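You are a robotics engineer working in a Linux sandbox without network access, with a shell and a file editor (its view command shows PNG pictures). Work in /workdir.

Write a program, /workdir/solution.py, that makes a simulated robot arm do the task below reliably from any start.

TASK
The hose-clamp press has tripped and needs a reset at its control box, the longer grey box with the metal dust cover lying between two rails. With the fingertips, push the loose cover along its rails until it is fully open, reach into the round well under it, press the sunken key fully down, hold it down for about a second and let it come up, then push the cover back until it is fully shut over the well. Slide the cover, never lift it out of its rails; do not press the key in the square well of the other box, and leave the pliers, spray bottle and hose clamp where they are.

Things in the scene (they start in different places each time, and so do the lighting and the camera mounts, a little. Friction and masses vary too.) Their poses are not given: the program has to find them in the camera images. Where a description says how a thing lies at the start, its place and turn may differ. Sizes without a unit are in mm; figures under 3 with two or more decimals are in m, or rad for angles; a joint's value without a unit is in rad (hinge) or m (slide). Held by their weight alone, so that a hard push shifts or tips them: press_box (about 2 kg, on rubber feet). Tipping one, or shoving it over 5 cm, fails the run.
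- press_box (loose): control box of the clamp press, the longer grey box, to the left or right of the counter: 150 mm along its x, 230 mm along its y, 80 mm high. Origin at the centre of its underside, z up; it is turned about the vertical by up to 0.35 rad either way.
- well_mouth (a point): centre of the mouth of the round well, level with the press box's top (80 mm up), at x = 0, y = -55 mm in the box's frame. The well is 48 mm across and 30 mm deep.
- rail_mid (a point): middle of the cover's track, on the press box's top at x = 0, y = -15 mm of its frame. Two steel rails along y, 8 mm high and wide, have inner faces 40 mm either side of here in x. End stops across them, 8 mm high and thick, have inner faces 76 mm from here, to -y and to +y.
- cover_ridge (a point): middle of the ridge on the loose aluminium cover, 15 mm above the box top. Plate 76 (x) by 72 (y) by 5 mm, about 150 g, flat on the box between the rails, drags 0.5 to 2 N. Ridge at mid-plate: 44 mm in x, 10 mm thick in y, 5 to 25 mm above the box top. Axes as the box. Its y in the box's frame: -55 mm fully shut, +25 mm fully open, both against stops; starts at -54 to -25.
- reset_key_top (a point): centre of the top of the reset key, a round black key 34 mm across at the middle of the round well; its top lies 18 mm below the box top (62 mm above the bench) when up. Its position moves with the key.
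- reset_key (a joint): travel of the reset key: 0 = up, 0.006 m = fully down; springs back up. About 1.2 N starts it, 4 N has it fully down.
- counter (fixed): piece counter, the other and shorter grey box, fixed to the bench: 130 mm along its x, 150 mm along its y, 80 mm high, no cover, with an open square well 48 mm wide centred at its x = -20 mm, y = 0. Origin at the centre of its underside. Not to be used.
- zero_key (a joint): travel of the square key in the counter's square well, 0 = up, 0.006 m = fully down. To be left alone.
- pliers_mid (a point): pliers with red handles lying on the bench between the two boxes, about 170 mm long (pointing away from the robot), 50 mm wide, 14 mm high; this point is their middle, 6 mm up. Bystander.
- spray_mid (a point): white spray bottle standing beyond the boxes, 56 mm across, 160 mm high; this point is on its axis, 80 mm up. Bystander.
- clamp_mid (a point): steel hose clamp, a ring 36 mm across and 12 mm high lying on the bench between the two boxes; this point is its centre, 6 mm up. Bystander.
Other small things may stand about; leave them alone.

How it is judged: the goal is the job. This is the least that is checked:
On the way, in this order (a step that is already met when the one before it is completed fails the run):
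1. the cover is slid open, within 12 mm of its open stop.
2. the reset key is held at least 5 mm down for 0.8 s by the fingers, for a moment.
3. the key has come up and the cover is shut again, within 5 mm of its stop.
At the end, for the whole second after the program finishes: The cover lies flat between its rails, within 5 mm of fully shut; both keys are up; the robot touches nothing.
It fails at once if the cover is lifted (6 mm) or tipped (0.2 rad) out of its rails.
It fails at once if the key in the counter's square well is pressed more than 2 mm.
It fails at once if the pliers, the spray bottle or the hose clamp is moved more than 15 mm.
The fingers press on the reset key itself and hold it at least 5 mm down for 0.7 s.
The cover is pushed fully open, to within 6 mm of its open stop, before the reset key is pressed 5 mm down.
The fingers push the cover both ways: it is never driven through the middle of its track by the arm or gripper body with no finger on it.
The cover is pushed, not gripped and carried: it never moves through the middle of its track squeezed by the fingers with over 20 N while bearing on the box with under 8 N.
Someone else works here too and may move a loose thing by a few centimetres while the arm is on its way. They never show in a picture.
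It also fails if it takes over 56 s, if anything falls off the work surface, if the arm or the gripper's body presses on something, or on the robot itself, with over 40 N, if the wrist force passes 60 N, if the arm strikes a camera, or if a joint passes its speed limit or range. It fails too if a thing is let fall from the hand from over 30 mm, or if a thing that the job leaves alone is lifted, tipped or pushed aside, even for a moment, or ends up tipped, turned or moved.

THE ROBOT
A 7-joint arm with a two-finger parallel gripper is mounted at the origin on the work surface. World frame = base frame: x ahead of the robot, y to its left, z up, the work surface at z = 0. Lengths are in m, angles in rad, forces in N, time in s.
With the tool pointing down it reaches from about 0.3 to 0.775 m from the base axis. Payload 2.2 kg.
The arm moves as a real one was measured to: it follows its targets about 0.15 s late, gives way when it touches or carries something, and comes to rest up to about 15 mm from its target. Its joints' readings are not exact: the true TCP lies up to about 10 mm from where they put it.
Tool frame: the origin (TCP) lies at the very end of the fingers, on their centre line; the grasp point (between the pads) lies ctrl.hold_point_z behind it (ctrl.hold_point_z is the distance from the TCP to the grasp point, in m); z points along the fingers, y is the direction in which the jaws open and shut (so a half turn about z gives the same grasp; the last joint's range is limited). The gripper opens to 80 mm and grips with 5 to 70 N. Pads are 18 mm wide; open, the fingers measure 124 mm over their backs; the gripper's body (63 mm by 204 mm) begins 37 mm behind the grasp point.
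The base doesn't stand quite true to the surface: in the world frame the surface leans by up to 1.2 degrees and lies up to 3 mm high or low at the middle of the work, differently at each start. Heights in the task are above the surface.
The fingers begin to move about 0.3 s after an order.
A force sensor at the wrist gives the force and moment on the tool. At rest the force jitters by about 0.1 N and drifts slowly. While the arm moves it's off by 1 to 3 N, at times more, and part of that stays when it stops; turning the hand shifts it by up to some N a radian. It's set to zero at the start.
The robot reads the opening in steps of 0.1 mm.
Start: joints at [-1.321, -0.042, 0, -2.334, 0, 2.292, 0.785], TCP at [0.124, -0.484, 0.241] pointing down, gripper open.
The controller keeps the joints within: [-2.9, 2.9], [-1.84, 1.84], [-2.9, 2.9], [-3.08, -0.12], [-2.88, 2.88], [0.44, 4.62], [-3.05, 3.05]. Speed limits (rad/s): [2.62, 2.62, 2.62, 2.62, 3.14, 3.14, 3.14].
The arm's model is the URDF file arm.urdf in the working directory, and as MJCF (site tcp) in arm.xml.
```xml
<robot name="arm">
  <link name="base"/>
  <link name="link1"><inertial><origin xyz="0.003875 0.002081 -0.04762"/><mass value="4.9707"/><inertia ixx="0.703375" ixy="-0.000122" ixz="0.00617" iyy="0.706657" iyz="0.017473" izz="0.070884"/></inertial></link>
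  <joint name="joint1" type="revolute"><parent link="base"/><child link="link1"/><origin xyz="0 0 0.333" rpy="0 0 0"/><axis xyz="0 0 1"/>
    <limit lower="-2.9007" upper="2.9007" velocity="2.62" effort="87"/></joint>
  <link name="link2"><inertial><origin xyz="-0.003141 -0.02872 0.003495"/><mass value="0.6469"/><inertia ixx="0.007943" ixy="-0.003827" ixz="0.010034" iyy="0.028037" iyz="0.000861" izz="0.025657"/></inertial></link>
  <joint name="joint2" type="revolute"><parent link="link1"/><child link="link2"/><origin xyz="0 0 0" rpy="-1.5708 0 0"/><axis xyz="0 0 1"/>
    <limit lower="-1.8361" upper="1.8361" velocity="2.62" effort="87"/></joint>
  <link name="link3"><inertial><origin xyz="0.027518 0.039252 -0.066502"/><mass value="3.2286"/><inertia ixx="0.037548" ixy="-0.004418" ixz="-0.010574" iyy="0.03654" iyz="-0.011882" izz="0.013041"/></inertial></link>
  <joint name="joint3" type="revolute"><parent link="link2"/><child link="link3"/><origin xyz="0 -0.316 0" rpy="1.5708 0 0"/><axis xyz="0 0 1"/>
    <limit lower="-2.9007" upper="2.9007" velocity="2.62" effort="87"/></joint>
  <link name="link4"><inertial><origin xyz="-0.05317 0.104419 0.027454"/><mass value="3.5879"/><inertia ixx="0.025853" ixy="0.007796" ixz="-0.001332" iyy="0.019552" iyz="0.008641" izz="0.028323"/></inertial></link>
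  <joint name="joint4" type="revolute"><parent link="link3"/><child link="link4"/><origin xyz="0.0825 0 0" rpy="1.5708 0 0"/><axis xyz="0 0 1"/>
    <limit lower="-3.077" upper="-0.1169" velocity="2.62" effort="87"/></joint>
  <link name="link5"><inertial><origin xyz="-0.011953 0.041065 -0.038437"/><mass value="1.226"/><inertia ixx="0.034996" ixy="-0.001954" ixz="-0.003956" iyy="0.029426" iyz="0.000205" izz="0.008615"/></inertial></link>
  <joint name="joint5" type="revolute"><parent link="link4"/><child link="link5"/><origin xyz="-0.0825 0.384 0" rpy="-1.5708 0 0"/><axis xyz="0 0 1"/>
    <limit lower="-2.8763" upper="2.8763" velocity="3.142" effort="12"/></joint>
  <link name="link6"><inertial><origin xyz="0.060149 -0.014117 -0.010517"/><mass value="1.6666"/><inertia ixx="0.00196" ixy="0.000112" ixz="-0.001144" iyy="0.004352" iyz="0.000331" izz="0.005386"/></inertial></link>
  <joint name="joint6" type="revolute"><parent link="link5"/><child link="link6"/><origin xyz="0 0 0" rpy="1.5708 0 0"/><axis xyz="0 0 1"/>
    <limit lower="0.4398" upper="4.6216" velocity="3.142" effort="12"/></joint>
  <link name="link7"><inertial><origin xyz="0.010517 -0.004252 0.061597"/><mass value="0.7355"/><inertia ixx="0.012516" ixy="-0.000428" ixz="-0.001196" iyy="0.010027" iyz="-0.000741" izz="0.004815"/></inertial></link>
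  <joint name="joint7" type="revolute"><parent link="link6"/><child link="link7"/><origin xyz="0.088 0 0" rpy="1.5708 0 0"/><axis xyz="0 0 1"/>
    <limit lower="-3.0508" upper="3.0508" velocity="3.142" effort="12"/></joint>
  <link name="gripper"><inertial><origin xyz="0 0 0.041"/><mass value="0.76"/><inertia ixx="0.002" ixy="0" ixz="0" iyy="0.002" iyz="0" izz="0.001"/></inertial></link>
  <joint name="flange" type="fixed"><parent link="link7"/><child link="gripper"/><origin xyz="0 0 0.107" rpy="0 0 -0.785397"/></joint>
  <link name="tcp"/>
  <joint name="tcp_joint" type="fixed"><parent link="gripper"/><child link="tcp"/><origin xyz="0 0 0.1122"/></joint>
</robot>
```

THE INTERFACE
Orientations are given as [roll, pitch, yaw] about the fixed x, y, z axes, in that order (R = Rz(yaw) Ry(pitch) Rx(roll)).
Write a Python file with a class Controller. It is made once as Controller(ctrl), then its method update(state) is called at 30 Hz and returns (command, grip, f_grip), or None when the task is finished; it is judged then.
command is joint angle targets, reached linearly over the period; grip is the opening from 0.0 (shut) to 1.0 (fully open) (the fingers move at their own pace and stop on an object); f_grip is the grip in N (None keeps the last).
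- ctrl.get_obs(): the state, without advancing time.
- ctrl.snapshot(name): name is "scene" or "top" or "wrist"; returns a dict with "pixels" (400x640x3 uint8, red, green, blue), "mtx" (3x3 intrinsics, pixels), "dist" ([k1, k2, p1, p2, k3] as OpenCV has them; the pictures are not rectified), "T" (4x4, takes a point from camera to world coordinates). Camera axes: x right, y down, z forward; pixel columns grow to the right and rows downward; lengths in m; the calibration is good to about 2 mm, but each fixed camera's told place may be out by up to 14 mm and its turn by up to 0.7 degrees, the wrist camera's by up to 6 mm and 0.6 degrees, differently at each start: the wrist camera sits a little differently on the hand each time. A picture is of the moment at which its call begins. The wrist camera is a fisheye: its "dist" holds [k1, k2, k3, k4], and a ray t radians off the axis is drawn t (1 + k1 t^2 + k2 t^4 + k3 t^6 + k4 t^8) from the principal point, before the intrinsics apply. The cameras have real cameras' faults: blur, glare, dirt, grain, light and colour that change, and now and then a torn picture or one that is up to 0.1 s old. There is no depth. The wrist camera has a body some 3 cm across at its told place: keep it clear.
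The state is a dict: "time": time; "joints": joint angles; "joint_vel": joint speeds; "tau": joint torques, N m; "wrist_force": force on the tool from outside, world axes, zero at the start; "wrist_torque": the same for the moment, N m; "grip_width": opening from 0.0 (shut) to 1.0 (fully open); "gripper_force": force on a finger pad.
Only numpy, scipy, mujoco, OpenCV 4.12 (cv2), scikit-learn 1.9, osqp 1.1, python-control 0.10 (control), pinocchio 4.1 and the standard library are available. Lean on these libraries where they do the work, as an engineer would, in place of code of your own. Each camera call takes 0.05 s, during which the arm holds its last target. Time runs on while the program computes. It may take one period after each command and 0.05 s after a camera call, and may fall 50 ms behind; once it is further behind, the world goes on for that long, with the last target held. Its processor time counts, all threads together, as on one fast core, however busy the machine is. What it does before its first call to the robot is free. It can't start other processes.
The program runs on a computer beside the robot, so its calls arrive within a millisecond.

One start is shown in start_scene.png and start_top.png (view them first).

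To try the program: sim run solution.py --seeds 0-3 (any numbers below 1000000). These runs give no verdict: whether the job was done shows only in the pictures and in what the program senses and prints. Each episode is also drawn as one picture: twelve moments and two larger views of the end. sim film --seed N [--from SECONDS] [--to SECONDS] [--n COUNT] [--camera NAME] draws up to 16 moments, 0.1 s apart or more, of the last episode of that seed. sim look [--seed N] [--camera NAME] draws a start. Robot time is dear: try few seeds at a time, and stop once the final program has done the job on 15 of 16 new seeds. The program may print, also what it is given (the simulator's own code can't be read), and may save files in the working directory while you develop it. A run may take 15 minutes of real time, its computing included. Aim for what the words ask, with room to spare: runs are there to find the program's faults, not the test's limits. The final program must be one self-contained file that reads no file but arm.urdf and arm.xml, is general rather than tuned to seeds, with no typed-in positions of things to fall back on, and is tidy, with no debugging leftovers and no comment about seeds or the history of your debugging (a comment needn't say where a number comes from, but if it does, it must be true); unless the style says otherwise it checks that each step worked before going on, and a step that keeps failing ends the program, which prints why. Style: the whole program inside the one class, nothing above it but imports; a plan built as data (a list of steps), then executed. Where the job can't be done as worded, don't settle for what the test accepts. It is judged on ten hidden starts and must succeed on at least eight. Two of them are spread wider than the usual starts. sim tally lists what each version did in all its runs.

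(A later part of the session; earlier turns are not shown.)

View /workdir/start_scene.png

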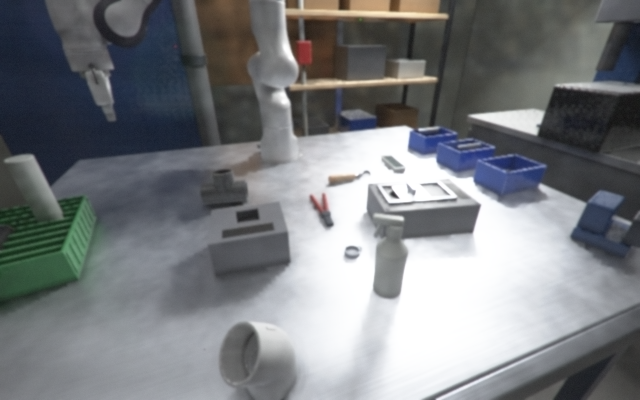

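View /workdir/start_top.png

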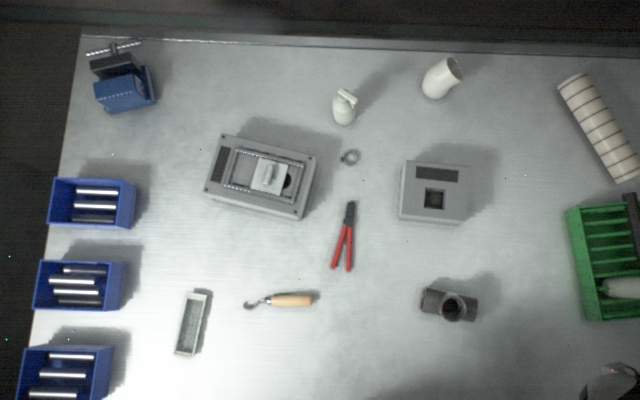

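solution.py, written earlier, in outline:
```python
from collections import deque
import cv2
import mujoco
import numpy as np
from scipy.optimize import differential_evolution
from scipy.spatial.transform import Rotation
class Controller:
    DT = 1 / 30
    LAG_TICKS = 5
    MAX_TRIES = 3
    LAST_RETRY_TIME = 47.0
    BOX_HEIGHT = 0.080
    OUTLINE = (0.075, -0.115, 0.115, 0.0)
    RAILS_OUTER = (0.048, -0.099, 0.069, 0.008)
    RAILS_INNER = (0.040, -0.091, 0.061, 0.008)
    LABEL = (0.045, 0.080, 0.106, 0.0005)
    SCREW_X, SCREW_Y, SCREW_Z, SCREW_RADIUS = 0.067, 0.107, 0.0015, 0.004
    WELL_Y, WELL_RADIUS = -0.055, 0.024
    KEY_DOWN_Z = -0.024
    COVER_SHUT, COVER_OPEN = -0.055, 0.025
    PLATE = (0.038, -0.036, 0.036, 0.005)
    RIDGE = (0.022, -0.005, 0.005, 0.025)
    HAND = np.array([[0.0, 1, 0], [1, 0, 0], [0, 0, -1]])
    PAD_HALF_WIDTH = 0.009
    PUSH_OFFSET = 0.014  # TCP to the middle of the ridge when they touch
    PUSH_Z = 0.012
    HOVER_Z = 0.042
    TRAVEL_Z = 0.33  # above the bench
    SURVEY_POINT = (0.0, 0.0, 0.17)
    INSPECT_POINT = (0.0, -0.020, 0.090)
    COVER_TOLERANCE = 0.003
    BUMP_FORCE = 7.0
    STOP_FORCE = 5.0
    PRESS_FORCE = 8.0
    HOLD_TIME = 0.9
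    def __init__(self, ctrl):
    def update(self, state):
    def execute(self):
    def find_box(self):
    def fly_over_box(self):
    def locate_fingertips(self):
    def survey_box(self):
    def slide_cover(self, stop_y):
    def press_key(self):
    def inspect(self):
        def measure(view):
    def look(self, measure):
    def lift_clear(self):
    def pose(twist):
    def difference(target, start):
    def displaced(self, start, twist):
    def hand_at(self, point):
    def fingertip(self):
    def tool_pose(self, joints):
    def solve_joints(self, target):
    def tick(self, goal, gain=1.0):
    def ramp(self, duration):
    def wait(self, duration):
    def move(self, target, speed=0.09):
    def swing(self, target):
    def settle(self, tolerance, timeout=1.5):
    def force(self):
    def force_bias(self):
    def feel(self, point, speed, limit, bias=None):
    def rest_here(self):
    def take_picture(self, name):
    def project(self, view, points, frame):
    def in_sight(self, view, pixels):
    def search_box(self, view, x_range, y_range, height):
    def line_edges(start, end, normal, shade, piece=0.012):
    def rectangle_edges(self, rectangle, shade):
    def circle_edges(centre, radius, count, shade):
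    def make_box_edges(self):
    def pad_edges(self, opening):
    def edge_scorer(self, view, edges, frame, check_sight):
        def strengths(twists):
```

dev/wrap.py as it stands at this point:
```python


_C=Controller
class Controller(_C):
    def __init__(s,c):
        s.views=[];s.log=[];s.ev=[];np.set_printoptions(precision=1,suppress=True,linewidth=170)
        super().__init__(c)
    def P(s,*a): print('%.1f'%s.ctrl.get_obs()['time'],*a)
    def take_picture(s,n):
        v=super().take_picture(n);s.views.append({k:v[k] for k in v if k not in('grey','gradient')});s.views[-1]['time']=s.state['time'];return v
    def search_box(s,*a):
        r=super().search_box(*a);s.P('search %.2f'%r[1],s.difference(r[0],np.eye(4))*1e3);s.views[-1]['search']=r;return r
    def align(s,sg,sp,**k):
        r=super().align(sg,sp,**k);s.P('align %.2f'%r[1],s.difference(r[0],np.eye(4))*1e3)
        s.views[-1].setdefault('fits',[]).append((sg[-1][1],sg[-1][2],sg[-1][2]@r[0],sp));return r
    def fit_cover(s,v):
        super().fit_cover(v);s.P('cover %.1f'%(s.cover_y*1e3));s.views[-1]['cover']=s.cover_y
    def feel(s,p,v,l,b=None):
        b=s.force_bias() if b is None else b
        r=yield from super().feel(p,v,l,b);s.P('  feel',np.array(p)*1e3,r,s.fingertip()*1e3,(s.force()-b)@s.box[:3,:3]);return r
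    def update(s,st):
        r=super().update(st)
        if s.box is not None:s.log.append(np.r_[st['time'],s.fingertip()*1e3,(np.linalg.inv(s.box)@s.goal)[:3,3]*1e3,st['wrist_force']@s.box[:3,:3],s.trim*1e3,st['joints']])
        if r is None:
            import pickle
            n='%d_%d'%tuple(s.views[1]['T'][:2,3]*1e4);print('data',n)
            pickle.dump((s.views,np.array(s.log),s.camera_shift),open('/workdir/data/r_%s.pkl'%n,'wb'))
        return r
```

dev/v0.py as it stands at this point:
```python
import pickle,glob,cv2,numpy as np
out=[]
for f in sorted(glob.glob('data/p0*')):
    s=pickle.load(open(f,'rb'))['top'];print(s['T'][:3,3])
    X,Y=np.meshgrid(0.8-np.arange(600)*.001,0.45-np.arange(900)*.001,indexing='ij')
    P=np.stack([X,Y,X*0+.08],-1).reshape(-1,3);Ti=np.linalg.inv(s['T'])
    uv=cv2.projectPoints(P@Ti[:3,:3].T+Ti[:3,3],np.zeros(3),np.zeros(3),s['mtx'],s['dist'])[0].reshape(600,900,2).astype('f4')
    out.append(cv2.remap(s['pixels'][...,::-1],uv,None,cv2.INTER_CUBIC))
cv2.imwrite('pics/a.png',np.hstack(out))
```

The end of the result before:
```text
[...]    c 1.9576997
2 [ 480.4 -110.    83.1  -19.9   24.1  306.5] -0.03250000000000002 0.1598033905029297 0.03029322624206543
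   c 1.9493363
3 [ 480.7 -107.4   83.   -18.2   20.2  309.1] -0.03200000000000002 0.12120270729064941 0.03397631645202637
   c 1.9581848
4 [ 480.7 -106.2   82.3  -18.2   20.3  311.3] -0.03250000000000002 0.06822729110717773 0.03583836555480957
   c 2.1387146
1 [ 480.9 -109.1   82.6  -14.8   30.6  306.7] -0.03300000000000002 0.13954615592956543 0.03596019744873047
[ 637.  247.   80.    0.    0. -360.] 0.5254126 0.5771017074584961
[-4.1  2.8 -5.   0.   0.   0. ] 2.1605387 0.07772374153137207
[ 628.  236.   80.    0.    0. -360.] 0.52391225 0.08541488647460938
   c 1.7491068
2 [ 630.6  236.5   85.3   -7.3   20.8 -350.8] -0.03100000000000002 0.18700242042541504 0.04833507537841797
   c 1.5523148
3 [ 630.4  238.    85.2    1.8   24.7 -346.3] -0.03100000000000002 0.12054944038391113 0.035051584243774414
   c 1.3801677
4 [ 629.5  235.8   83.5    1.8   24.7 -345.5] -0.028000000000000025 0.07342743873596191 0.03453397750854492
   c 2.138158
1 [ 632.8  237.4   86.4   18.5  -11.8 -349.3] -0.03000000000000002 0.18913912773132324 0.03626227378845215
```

```bash
cd /workdir; sed -i '/repeated_steps/d;/view\["told"\]/d' solution.py; cat solution.py dev/wrap.py > dev/dbg.py; sim run dev/dbg.py --seeds 0-1
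```

```text
seed 0: ran (42.63 s, 0.8 s of it while the program computed)
  peaks (forces smoothed over 0.04 s; joint_speed as a share of its limit): {'wrist_N': 7.8, 'joint_speed': 0.51}
  printed:
    0.5 search 0.53 [ 637.  247.   80.    0.    0. -360.]
    4.3 align 2.09 [-4.2  2.9 -5.   0.   0.   0. ]
    4.6 search 0.61 [ 632.  236.   80.    0.    0. -360.]
    4.7 align 1.61 [ -2.    0.4   5.3 -13.4   4.9  11.5]
    6.2 align 1.57 [-0.6  1.4  0.2  7.8 11.9  0.8]
    6.2 cover -31.0
    8.2   feel [  0. -53.  12.] False [ -0.8 -53.1  14.4] [-0.8  0.   0.1]
    9.9   feel [ 0.  6. 12.] False [-0.7  0.5 12.6] [-0.2  0.  -0.7]
    11.1   feel [ 0. 17. 12.] True [-0.1 12.4 12.6] [ 0.6 -5.1  0.6]
    15.1 align 1.55 [ -0.9   0.1   1.    1.  -10.1   0.8]
    15.1 cover 20.0
    15.1 s: could not open the cover: the cover is 5 mm from its stop
    16.5 search 0.51 [ 628.5  234.    86.5    0.     0.  -360. ]
    16.6 align 1.78 [  0.9   3.3  -1.  -10.5  12.6  11.3]
    18.3 align 1.56 [-1.5  1.6  0.8  4.7 -6.7  1.5]
    18.3 cover 20.0
    21.3   feel [ 0. -2. 12.] False [-5.9 -6.9 17.6] [-0.4 -0.2 -0. ]
    23.1   feel [ 0.  6. 12.] False [-0.2 -2.2 13. ] [-0.  -0.6  0.3]
    23.9   feel [ 0. 17. 12.] True [ 1.5 12.2 11.1] [-3.1 -6.5  5.4]
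    28.2 align 1.55 [ 0.8  0.  -1.1 -9.6 10.6 -3. ]
    28.2 cover 18.5
    28.1 s: could not open the cover: the cover is 7 mm from its stop
    29.6 search 0.54 [ 629.4  237.6   85.1    0.     0.  -360. ]
    29.8 align 1.84 [  1.3  -0.3   0.4 -12.2  13.4  10.9]
    31.4 align 1.55 [-1.4  1.6  0.7  7.9 -4.5 -0. ]
    31.4 cover 18.5
    34.5   feel [ 0.  -3.5 12. ] False [-5.7 -8.1 17.1] [-0.4 -0.2 -0.3]
    36.2   feel [ 0.  6. 12.] False [-0.8 -3.2 13.3] [ 0.1 -0.4 -0.2]
    37.0   feel [ 0. 17. 12.] True [ 1.9 12.3 10.5] [-2.7 -5.3  4.6]
    41.3 align 1.57 [ 0.5  0.  -0.4 -2.1  7.2  1.9]
    41.3 cover 19.0
    41.2 s: could not open the cover: the cover is 6 mm from its stop
    Giving up: 'open the cover' failed 3 times.
    data 3316_-102
seed 1: ran (26.51 s, 0.62 s of it while the program computed)
  peaks (forces smoothed over 0.04 s; joint_speed as a share of its limit): {'wrist_N': 15.09, 'joint_speed': 0.43}
  printed:
    0.5 search 0.62 [469. -81.  80.   0.   0. 320.]
    4.9 align 2.21 [-3.4 -3.3 -4.1  0.   0.   0. ]
    5.2 search 0.70 [ 484. -108.   80.    0.    0.  320.]
    5.2 align 2.10 [ -2.4  -0.2   3.3  -7.1   9.2 -12.4]
    6.9 align 2.00 [-0.3  1.5 -0.8 -1.4 -3.5  2.5]
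    6.9 cover -32.5
    9.7   feel [  0.  -54.5  12. ] True [ -5.9 -49.1  26.5] [-1.6  0.8  7.9]
    9.7 s: could not open the cover: the fingers met something on the way down to the ridge
    12.3 search 0.72 [ 482.  -110.6   82.4    0.     0.   320. ]
    12.4 align 2.10 [ -0.2   1.3   0.6  -9.9   9.2 -13. ]
    14.6 align 2.06 [ 0.4  1.8 -0.6  2.2 -4.3  3.7]
    14.6 cover -34.0
    17.4   feel [  0. -56.  12.] True [ -5.4 -50.8  26.6] [-4.7  2.2 12.8]
    17.4 s: could not open the cover: the fingers met something on the way down to the ridge
    20.1 search 0.73 [ 482.2 -110.6   82.4    0.     0.   320. ]
    20.2 align 2.11 [ -0.5   1.4   0.6 -12.8  10.7 -12.8]
    21.8 align 2.04 [ 0.3  1.9 -0.5  1.4 -3.4  2.1]
    21.8 cover -35.0
    24.7   feel [  0. -57.  12.] True [ -6.5 -52.3  26.3] [-2.8  2.5  7.2]
    24.7 s: could not open the cover: the fingers met something on the way down to the ridge
    Giving up: 'open the cover' failed 3 times.
    data 3239_180
seed 0 drawn, picture: /workdir/pics/film_6_0.png
seed 1 drawn, picture: /workdir/pics/film_6_1.png
2 run
```

```bash
cd /workdir; python -c "import matplotlib" ; cat > dev/plot.py <<'E'
import pickle,sys,cv2,numpy as np
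def plot(L,W=1800,H=230):
    t=L[:,0];P=[]
    for name,Y,lim in[('goal',L[:,4:7],100),('err',L[:,1:4]-np.vstack([L[:5,4:7],L[:-5,4:7]]),10),('F',L[:,7:10]-L[len(L)//3,7:10],12),('trim',L[:,10:13],20),('rtrim',L[:,13:16],50)]:
        im=np.full((H,W,3),255,'u1')
        for k in range(int(t[0]),int(t[-1])+1):
            x=int((k-t[0])/(t[-1]-t[0])*W);cv2.line(im,(x,0),(x,H),(225,)*3);cv2.putText(im,str(k),(x,H-3),0,.4,(0,0,0))
        for f in np.arange(-.8,.9,.2):cv2.line(im,(0,int(H/2*(1-f))),(W,int(H/2*(1-f))),(120 if abs(f)<.01 else 225,)*3)
        for j,c in enumerate([(0,0,255),(0,160,0),(255,0,0)]):
            cv2.polylines(im,[np.c_[(t-t[0])/(t[-1]-t[0])*W,H/2*(1-Y[:,j]/lim)].astype('i4')],False,c,1,cv2.LINE_AA)
        cv2.putText(im,'%s +-%g'%(name,lim),(5,15),0,.5,(0,0,0));im[0]=0;P.append(im)
    return np.vstack(P)
V,L,_=pickle.load(open('data/r_%s.pkl'%sys.argv[1],'rb'))
a,b=(float(x) for x in sys.argv[2:4]) if len(sys.argv)>2 else (3,60)
cv2.imwrite('pics/a.png',plot(L[(L[:,0]>a)&(L[:,0]<b)]))
E
cat > dev/ov.py <<'E'
import pickle,sys,cv2,numpy as np
sys.path.insert(0,'.');from solution import Controller
class F:
    def get_obs(s):return {'joints':np.zeros(7)}
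C=Controller(F());I=[]
for n in sys.argv[1:]:
  V,L,C.camera_shift=pickle.load(open('data/r_%s.pkl'%n,'rb'))
  for v in V[3:9]:
    im=(255*(v['pixels'][...,::-1]/200.)**.75).clip(0,255).astype('u1').copy()
    def dr(E,T,c):
        for p in C.project(v,E[:,1,:3],T):
            if abs(p).max()<2000:cv2.circle(im,tuple((p*8).astype(int).tolist()),10,c,-1,cv2.LINE_AA,3)
    for E,_,T,_ in v.get('fits',[]):
        dr(E,T,(0,0,255))
        if 'cover' in v:dr(C.cover_edges,T@C.pose([0,v['cover'],0,0,0,0]),(0,255,0))
    dr(C.pad_edges(v['opening']),v['tool'],(0,255,255))
    cv2.putText(im,'%s %.1f'%(n,v['time']),(5,15),0,.5,(255,0,0));I.append(im)
while len(I)%3:I.append(I[0]*0)
cv2.imwrite('pics/b.png',np.vstack([np.hstack(I[i:i+3]) for i in range(0,len(I),3)]))
E
python dev/plot.py 3316_-102 3 25; python dev/ov.py 3316_-102
```

View /workdir/pics/a.png

View /workdir/pics/b.png

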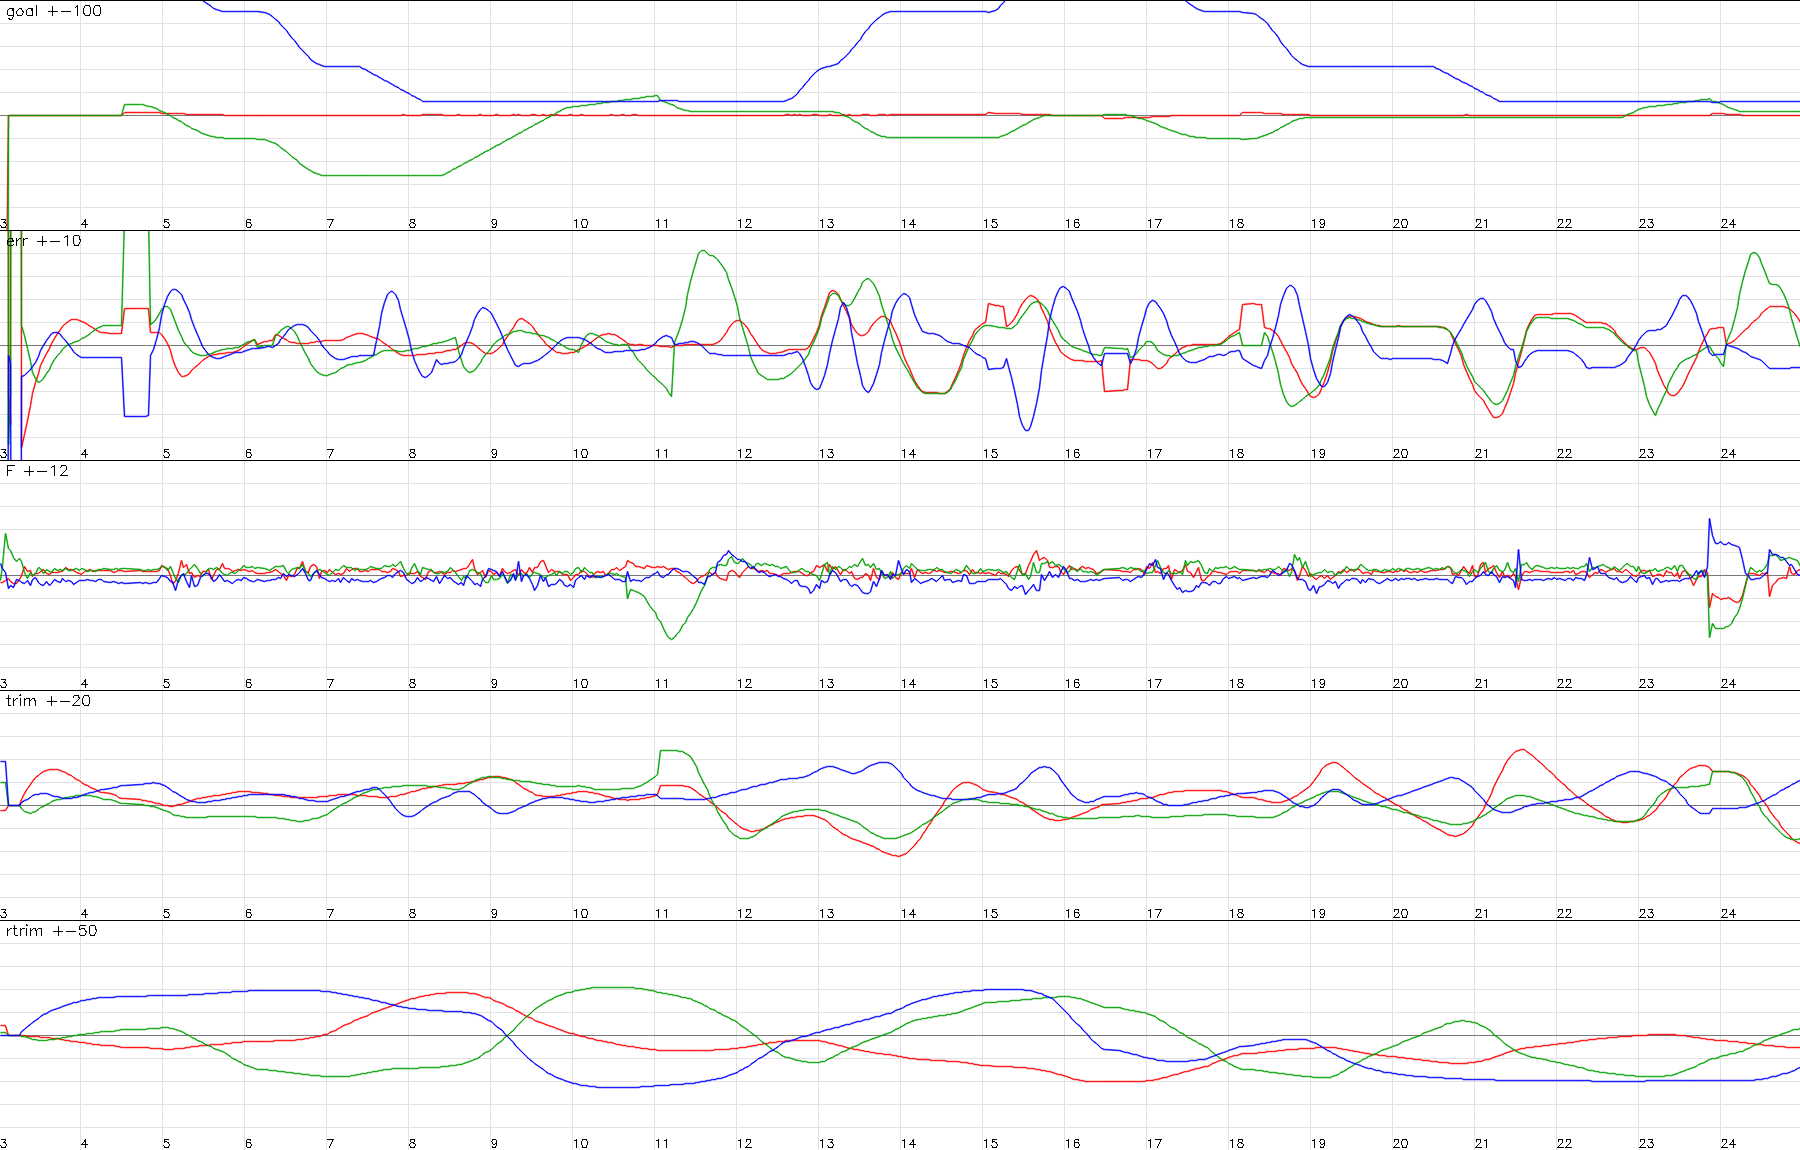

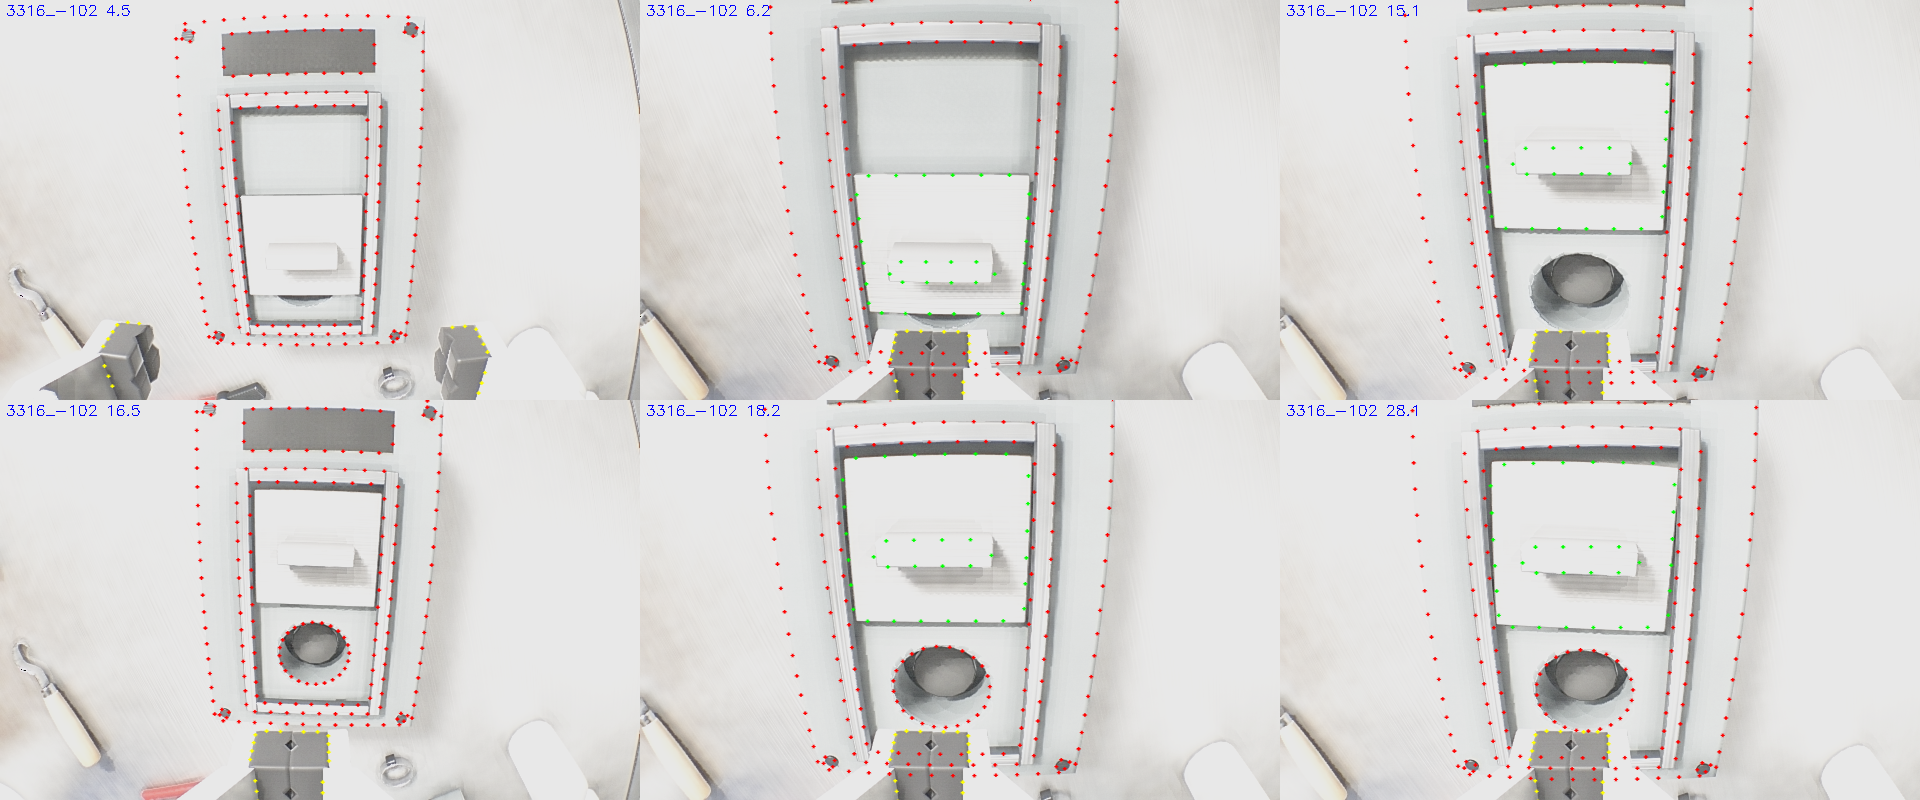

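```bash
cd /workdir; cat > dev/id.py <<'E'
import pickle,glob,numpy as np,mujoco
import matplotlib;matplotlib.use('Agg');import matplotlib.pyplot as plt
np.set_printoptions(precision=2,suppress=True,linewidth=160)
m=mujoco.MjModel.from_xml_path('arm.xml');d=mujoco.MjData(m)
fig,ax=plt.subplots(7,2,figsize=(19,15))
for k,f in enumerate(sorted(glob.glob('data/p1*'))):
    log,_,_=pickle.load(open(f,'rb'))
    t=np.array([l[0]['time'] for l in log]);q=np.array([l[0]['joints'] for l in log]);v=np.array([l[0]['joint_vel'] for l in log]);tau=np.array([l[0]['tau'] for l in log]);c=np.array([l[1] for l in log])
    a=np.gradient(v,t,axis=0);R=[];U=[]
    for i in range(len(t)):
        d.qpos[:]=q[i];d.qvel[:]=v[i];d.qacc[:]=a[i];mujoco.mj_inverse(m,d);J=np.zeros((6,7));mujoco.mj_jacSite(m,d,J[:3],J[3:],0)
        p=np.zeros((3,7));mujoco.mj_jac(m,d,p,None,d.xpos[-1],8);J[:3]=p
        K=J.T@np.diag([750,750,750,15,15,15])@J+np.diag([40,30,50,25,35,25,10]);D=J.T@np.diag([37,37,37,2,2,2])@J+np.diag([4,6,5,5,3,2,1])
        R.append(tau[i]-d.qfrc_bias);U.append(K@(c[max(i-2,0)]-q[i])-D@v[i])
    R=np.array(R);U=np.array(U)
    for j in range(7):ax[j,k].plot(t,R[:,j],t,U[:,j],t,np.tanh(v[:,j]*20)*.5);ax[j,k].grid();ax[j,k].set_ylim(-4,4) if j<4 else ax[j,k].set_ylim(-1.5,1.5)
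plt.tight_layout();plt.savefig('pics/a.png',dpi=90)
E
python dev/id.py
```

View /workdir/pics/a.png

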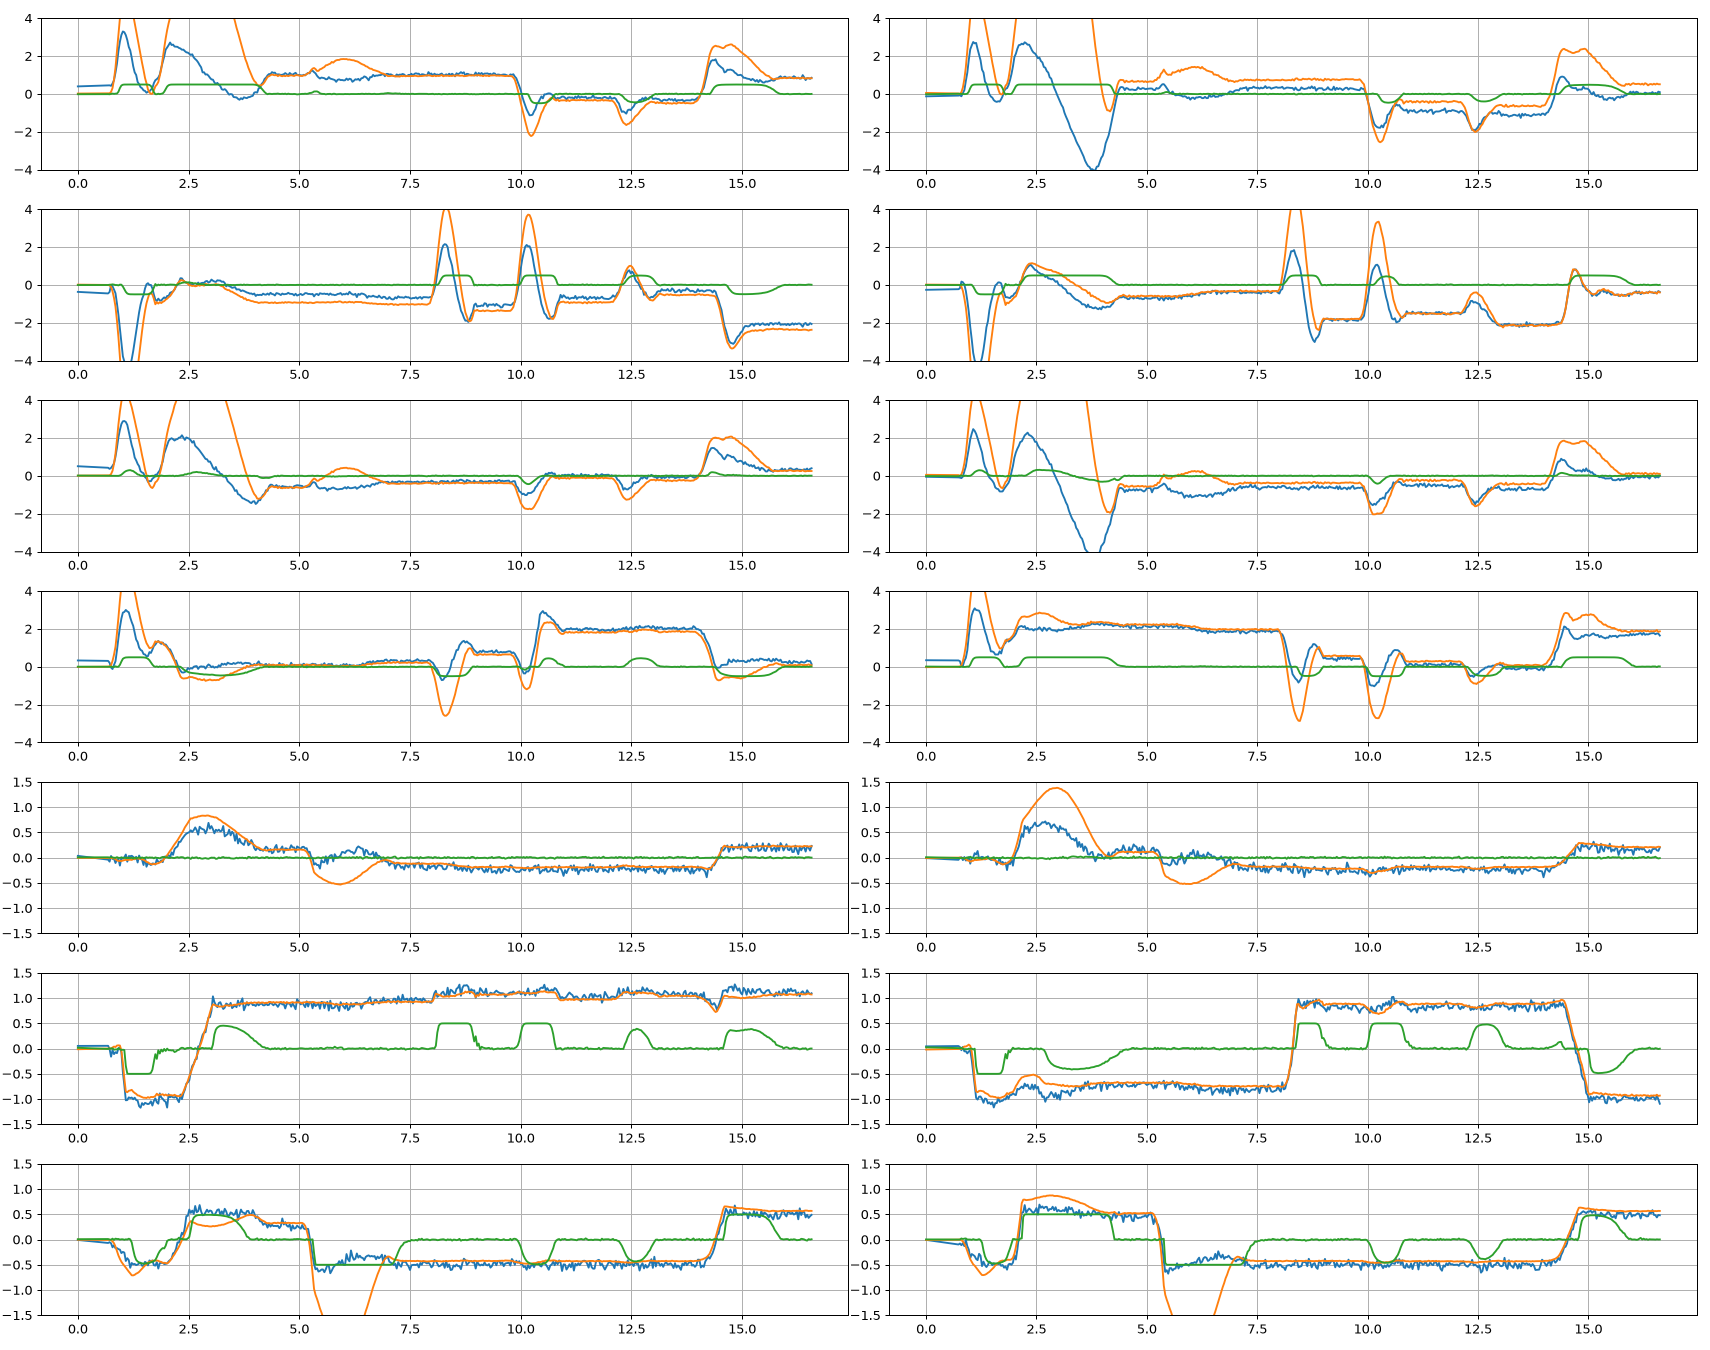

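```bash
cd /workdir; cat > dev/plant.py <<'E'
import numpy as np,mujoco,pickle,glob
KX=np.array([750,750,750,15,15,15.]);KQ=np.array([40,30,50,25,35,25,10.]);DX=np.array([37,37,37,2,2,2.]);DQ=np.array([4,6,5,5,3,2,1.])
class Plant:
    h=1/600
    def __init__(s,q,fr,delay,mass,ds=1):
        s.m=m=mujoco.MjModel.from_xml_path('arm.xml');s.d=mujoco.MjData(m);m.opt.timestep=s.h;m.opt.gravity[:]=0
        m.dof_frictionloss[:]=fr;m.dof_solimp[:,:2]=.999;m.dof_solref[:,0]=.004;s.d.qpos[:]=q;s.T=[-1,0];s.C=[q.copy(),q.copy()];s.delay=delay;s.mass=mass;s.J=np.zeros((6,7));s.ds=ds;mujoco.mj_forward(m,s.d)
    def run(s,c,dt):
        m,d,J=s.m,s.d,s.J;s.T.append(d.time+dt);s.C.append(c.copy());T=np.array(s.T[-8:]);C=np.array(s.C[-8:])
        n=round(dt/s.h);ts=d.time+np.arange(n)*s.h-s.delay;cs=np.stack([np.interp(ts,T,C[:,j]) for j in range(7)],1)
        mujoco.mj_jac(m,d,J[:3],J[3:],d.xpos[-1],8);K=(J.T*KX)@J+np.diag(KQ);D=s.ds*((J.T*DX)@J+np.diag(DQ));b=-J[2]*s.mass
        for i in range(n):
            d.qfrc_applied[:]=K@(cs[i]-d.qpos)-D@d.qvel+b;mujoco.mj_step(m,d)
if __name__=='__main__':
    from scipy.optimize import least_squares
    np.set_printoptions(precision=3,suppress=True,linewidth=160)
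    for f in sorted(glob.glob('data/p1*')):
        log=pickle.load(open(f,'rb'))[0]
        t=np.array([l[0]['time'] for l in log]);q=np.array([l[0]['joints'] for l in log]);c=np.array([l[1] for l in log])
        def res(x):
            p=Plant(q[1],x[:7],x[7],x[8],x[9]);R=[]
            for i in range(1,len(t)-1):
                p.run(c[i],1/30)
                if t[i+1]-t[i]>.04 and abs(c[i+1]-c[i]).max()<1e-3:p.run(c[i],t[i+1]-t[i]-1/30)
                R.append(p.d.qpos-q[i+1])
            return np.array(R).ravel()*1e3
        r=least_squares(res,[.6,.8,.5,.9,.9,.95,.5,.02,2.,1],diff_step=.03,max_nfev=12,x_scale=[1]*7+[.03,3,1]);print(r.x,r.fun.reshape(-1,7).std(0))
E
OMP_NUM_THREADS=1 python dev/plant.py
```

```text
[1.032 1.187 0.693 0.957 0.267 0.843 0.458 0.077 3.043 0.936] [1.7   0.891 1.628 0.641 1.551 2.179 1.124]
[ 0.971  1.448  0.604  0.965 -0.011  0.864  0.405  0.074  3.812  0.974] [1.978 0.929 2.588 1.02  4.007 1.774 2.088]
```

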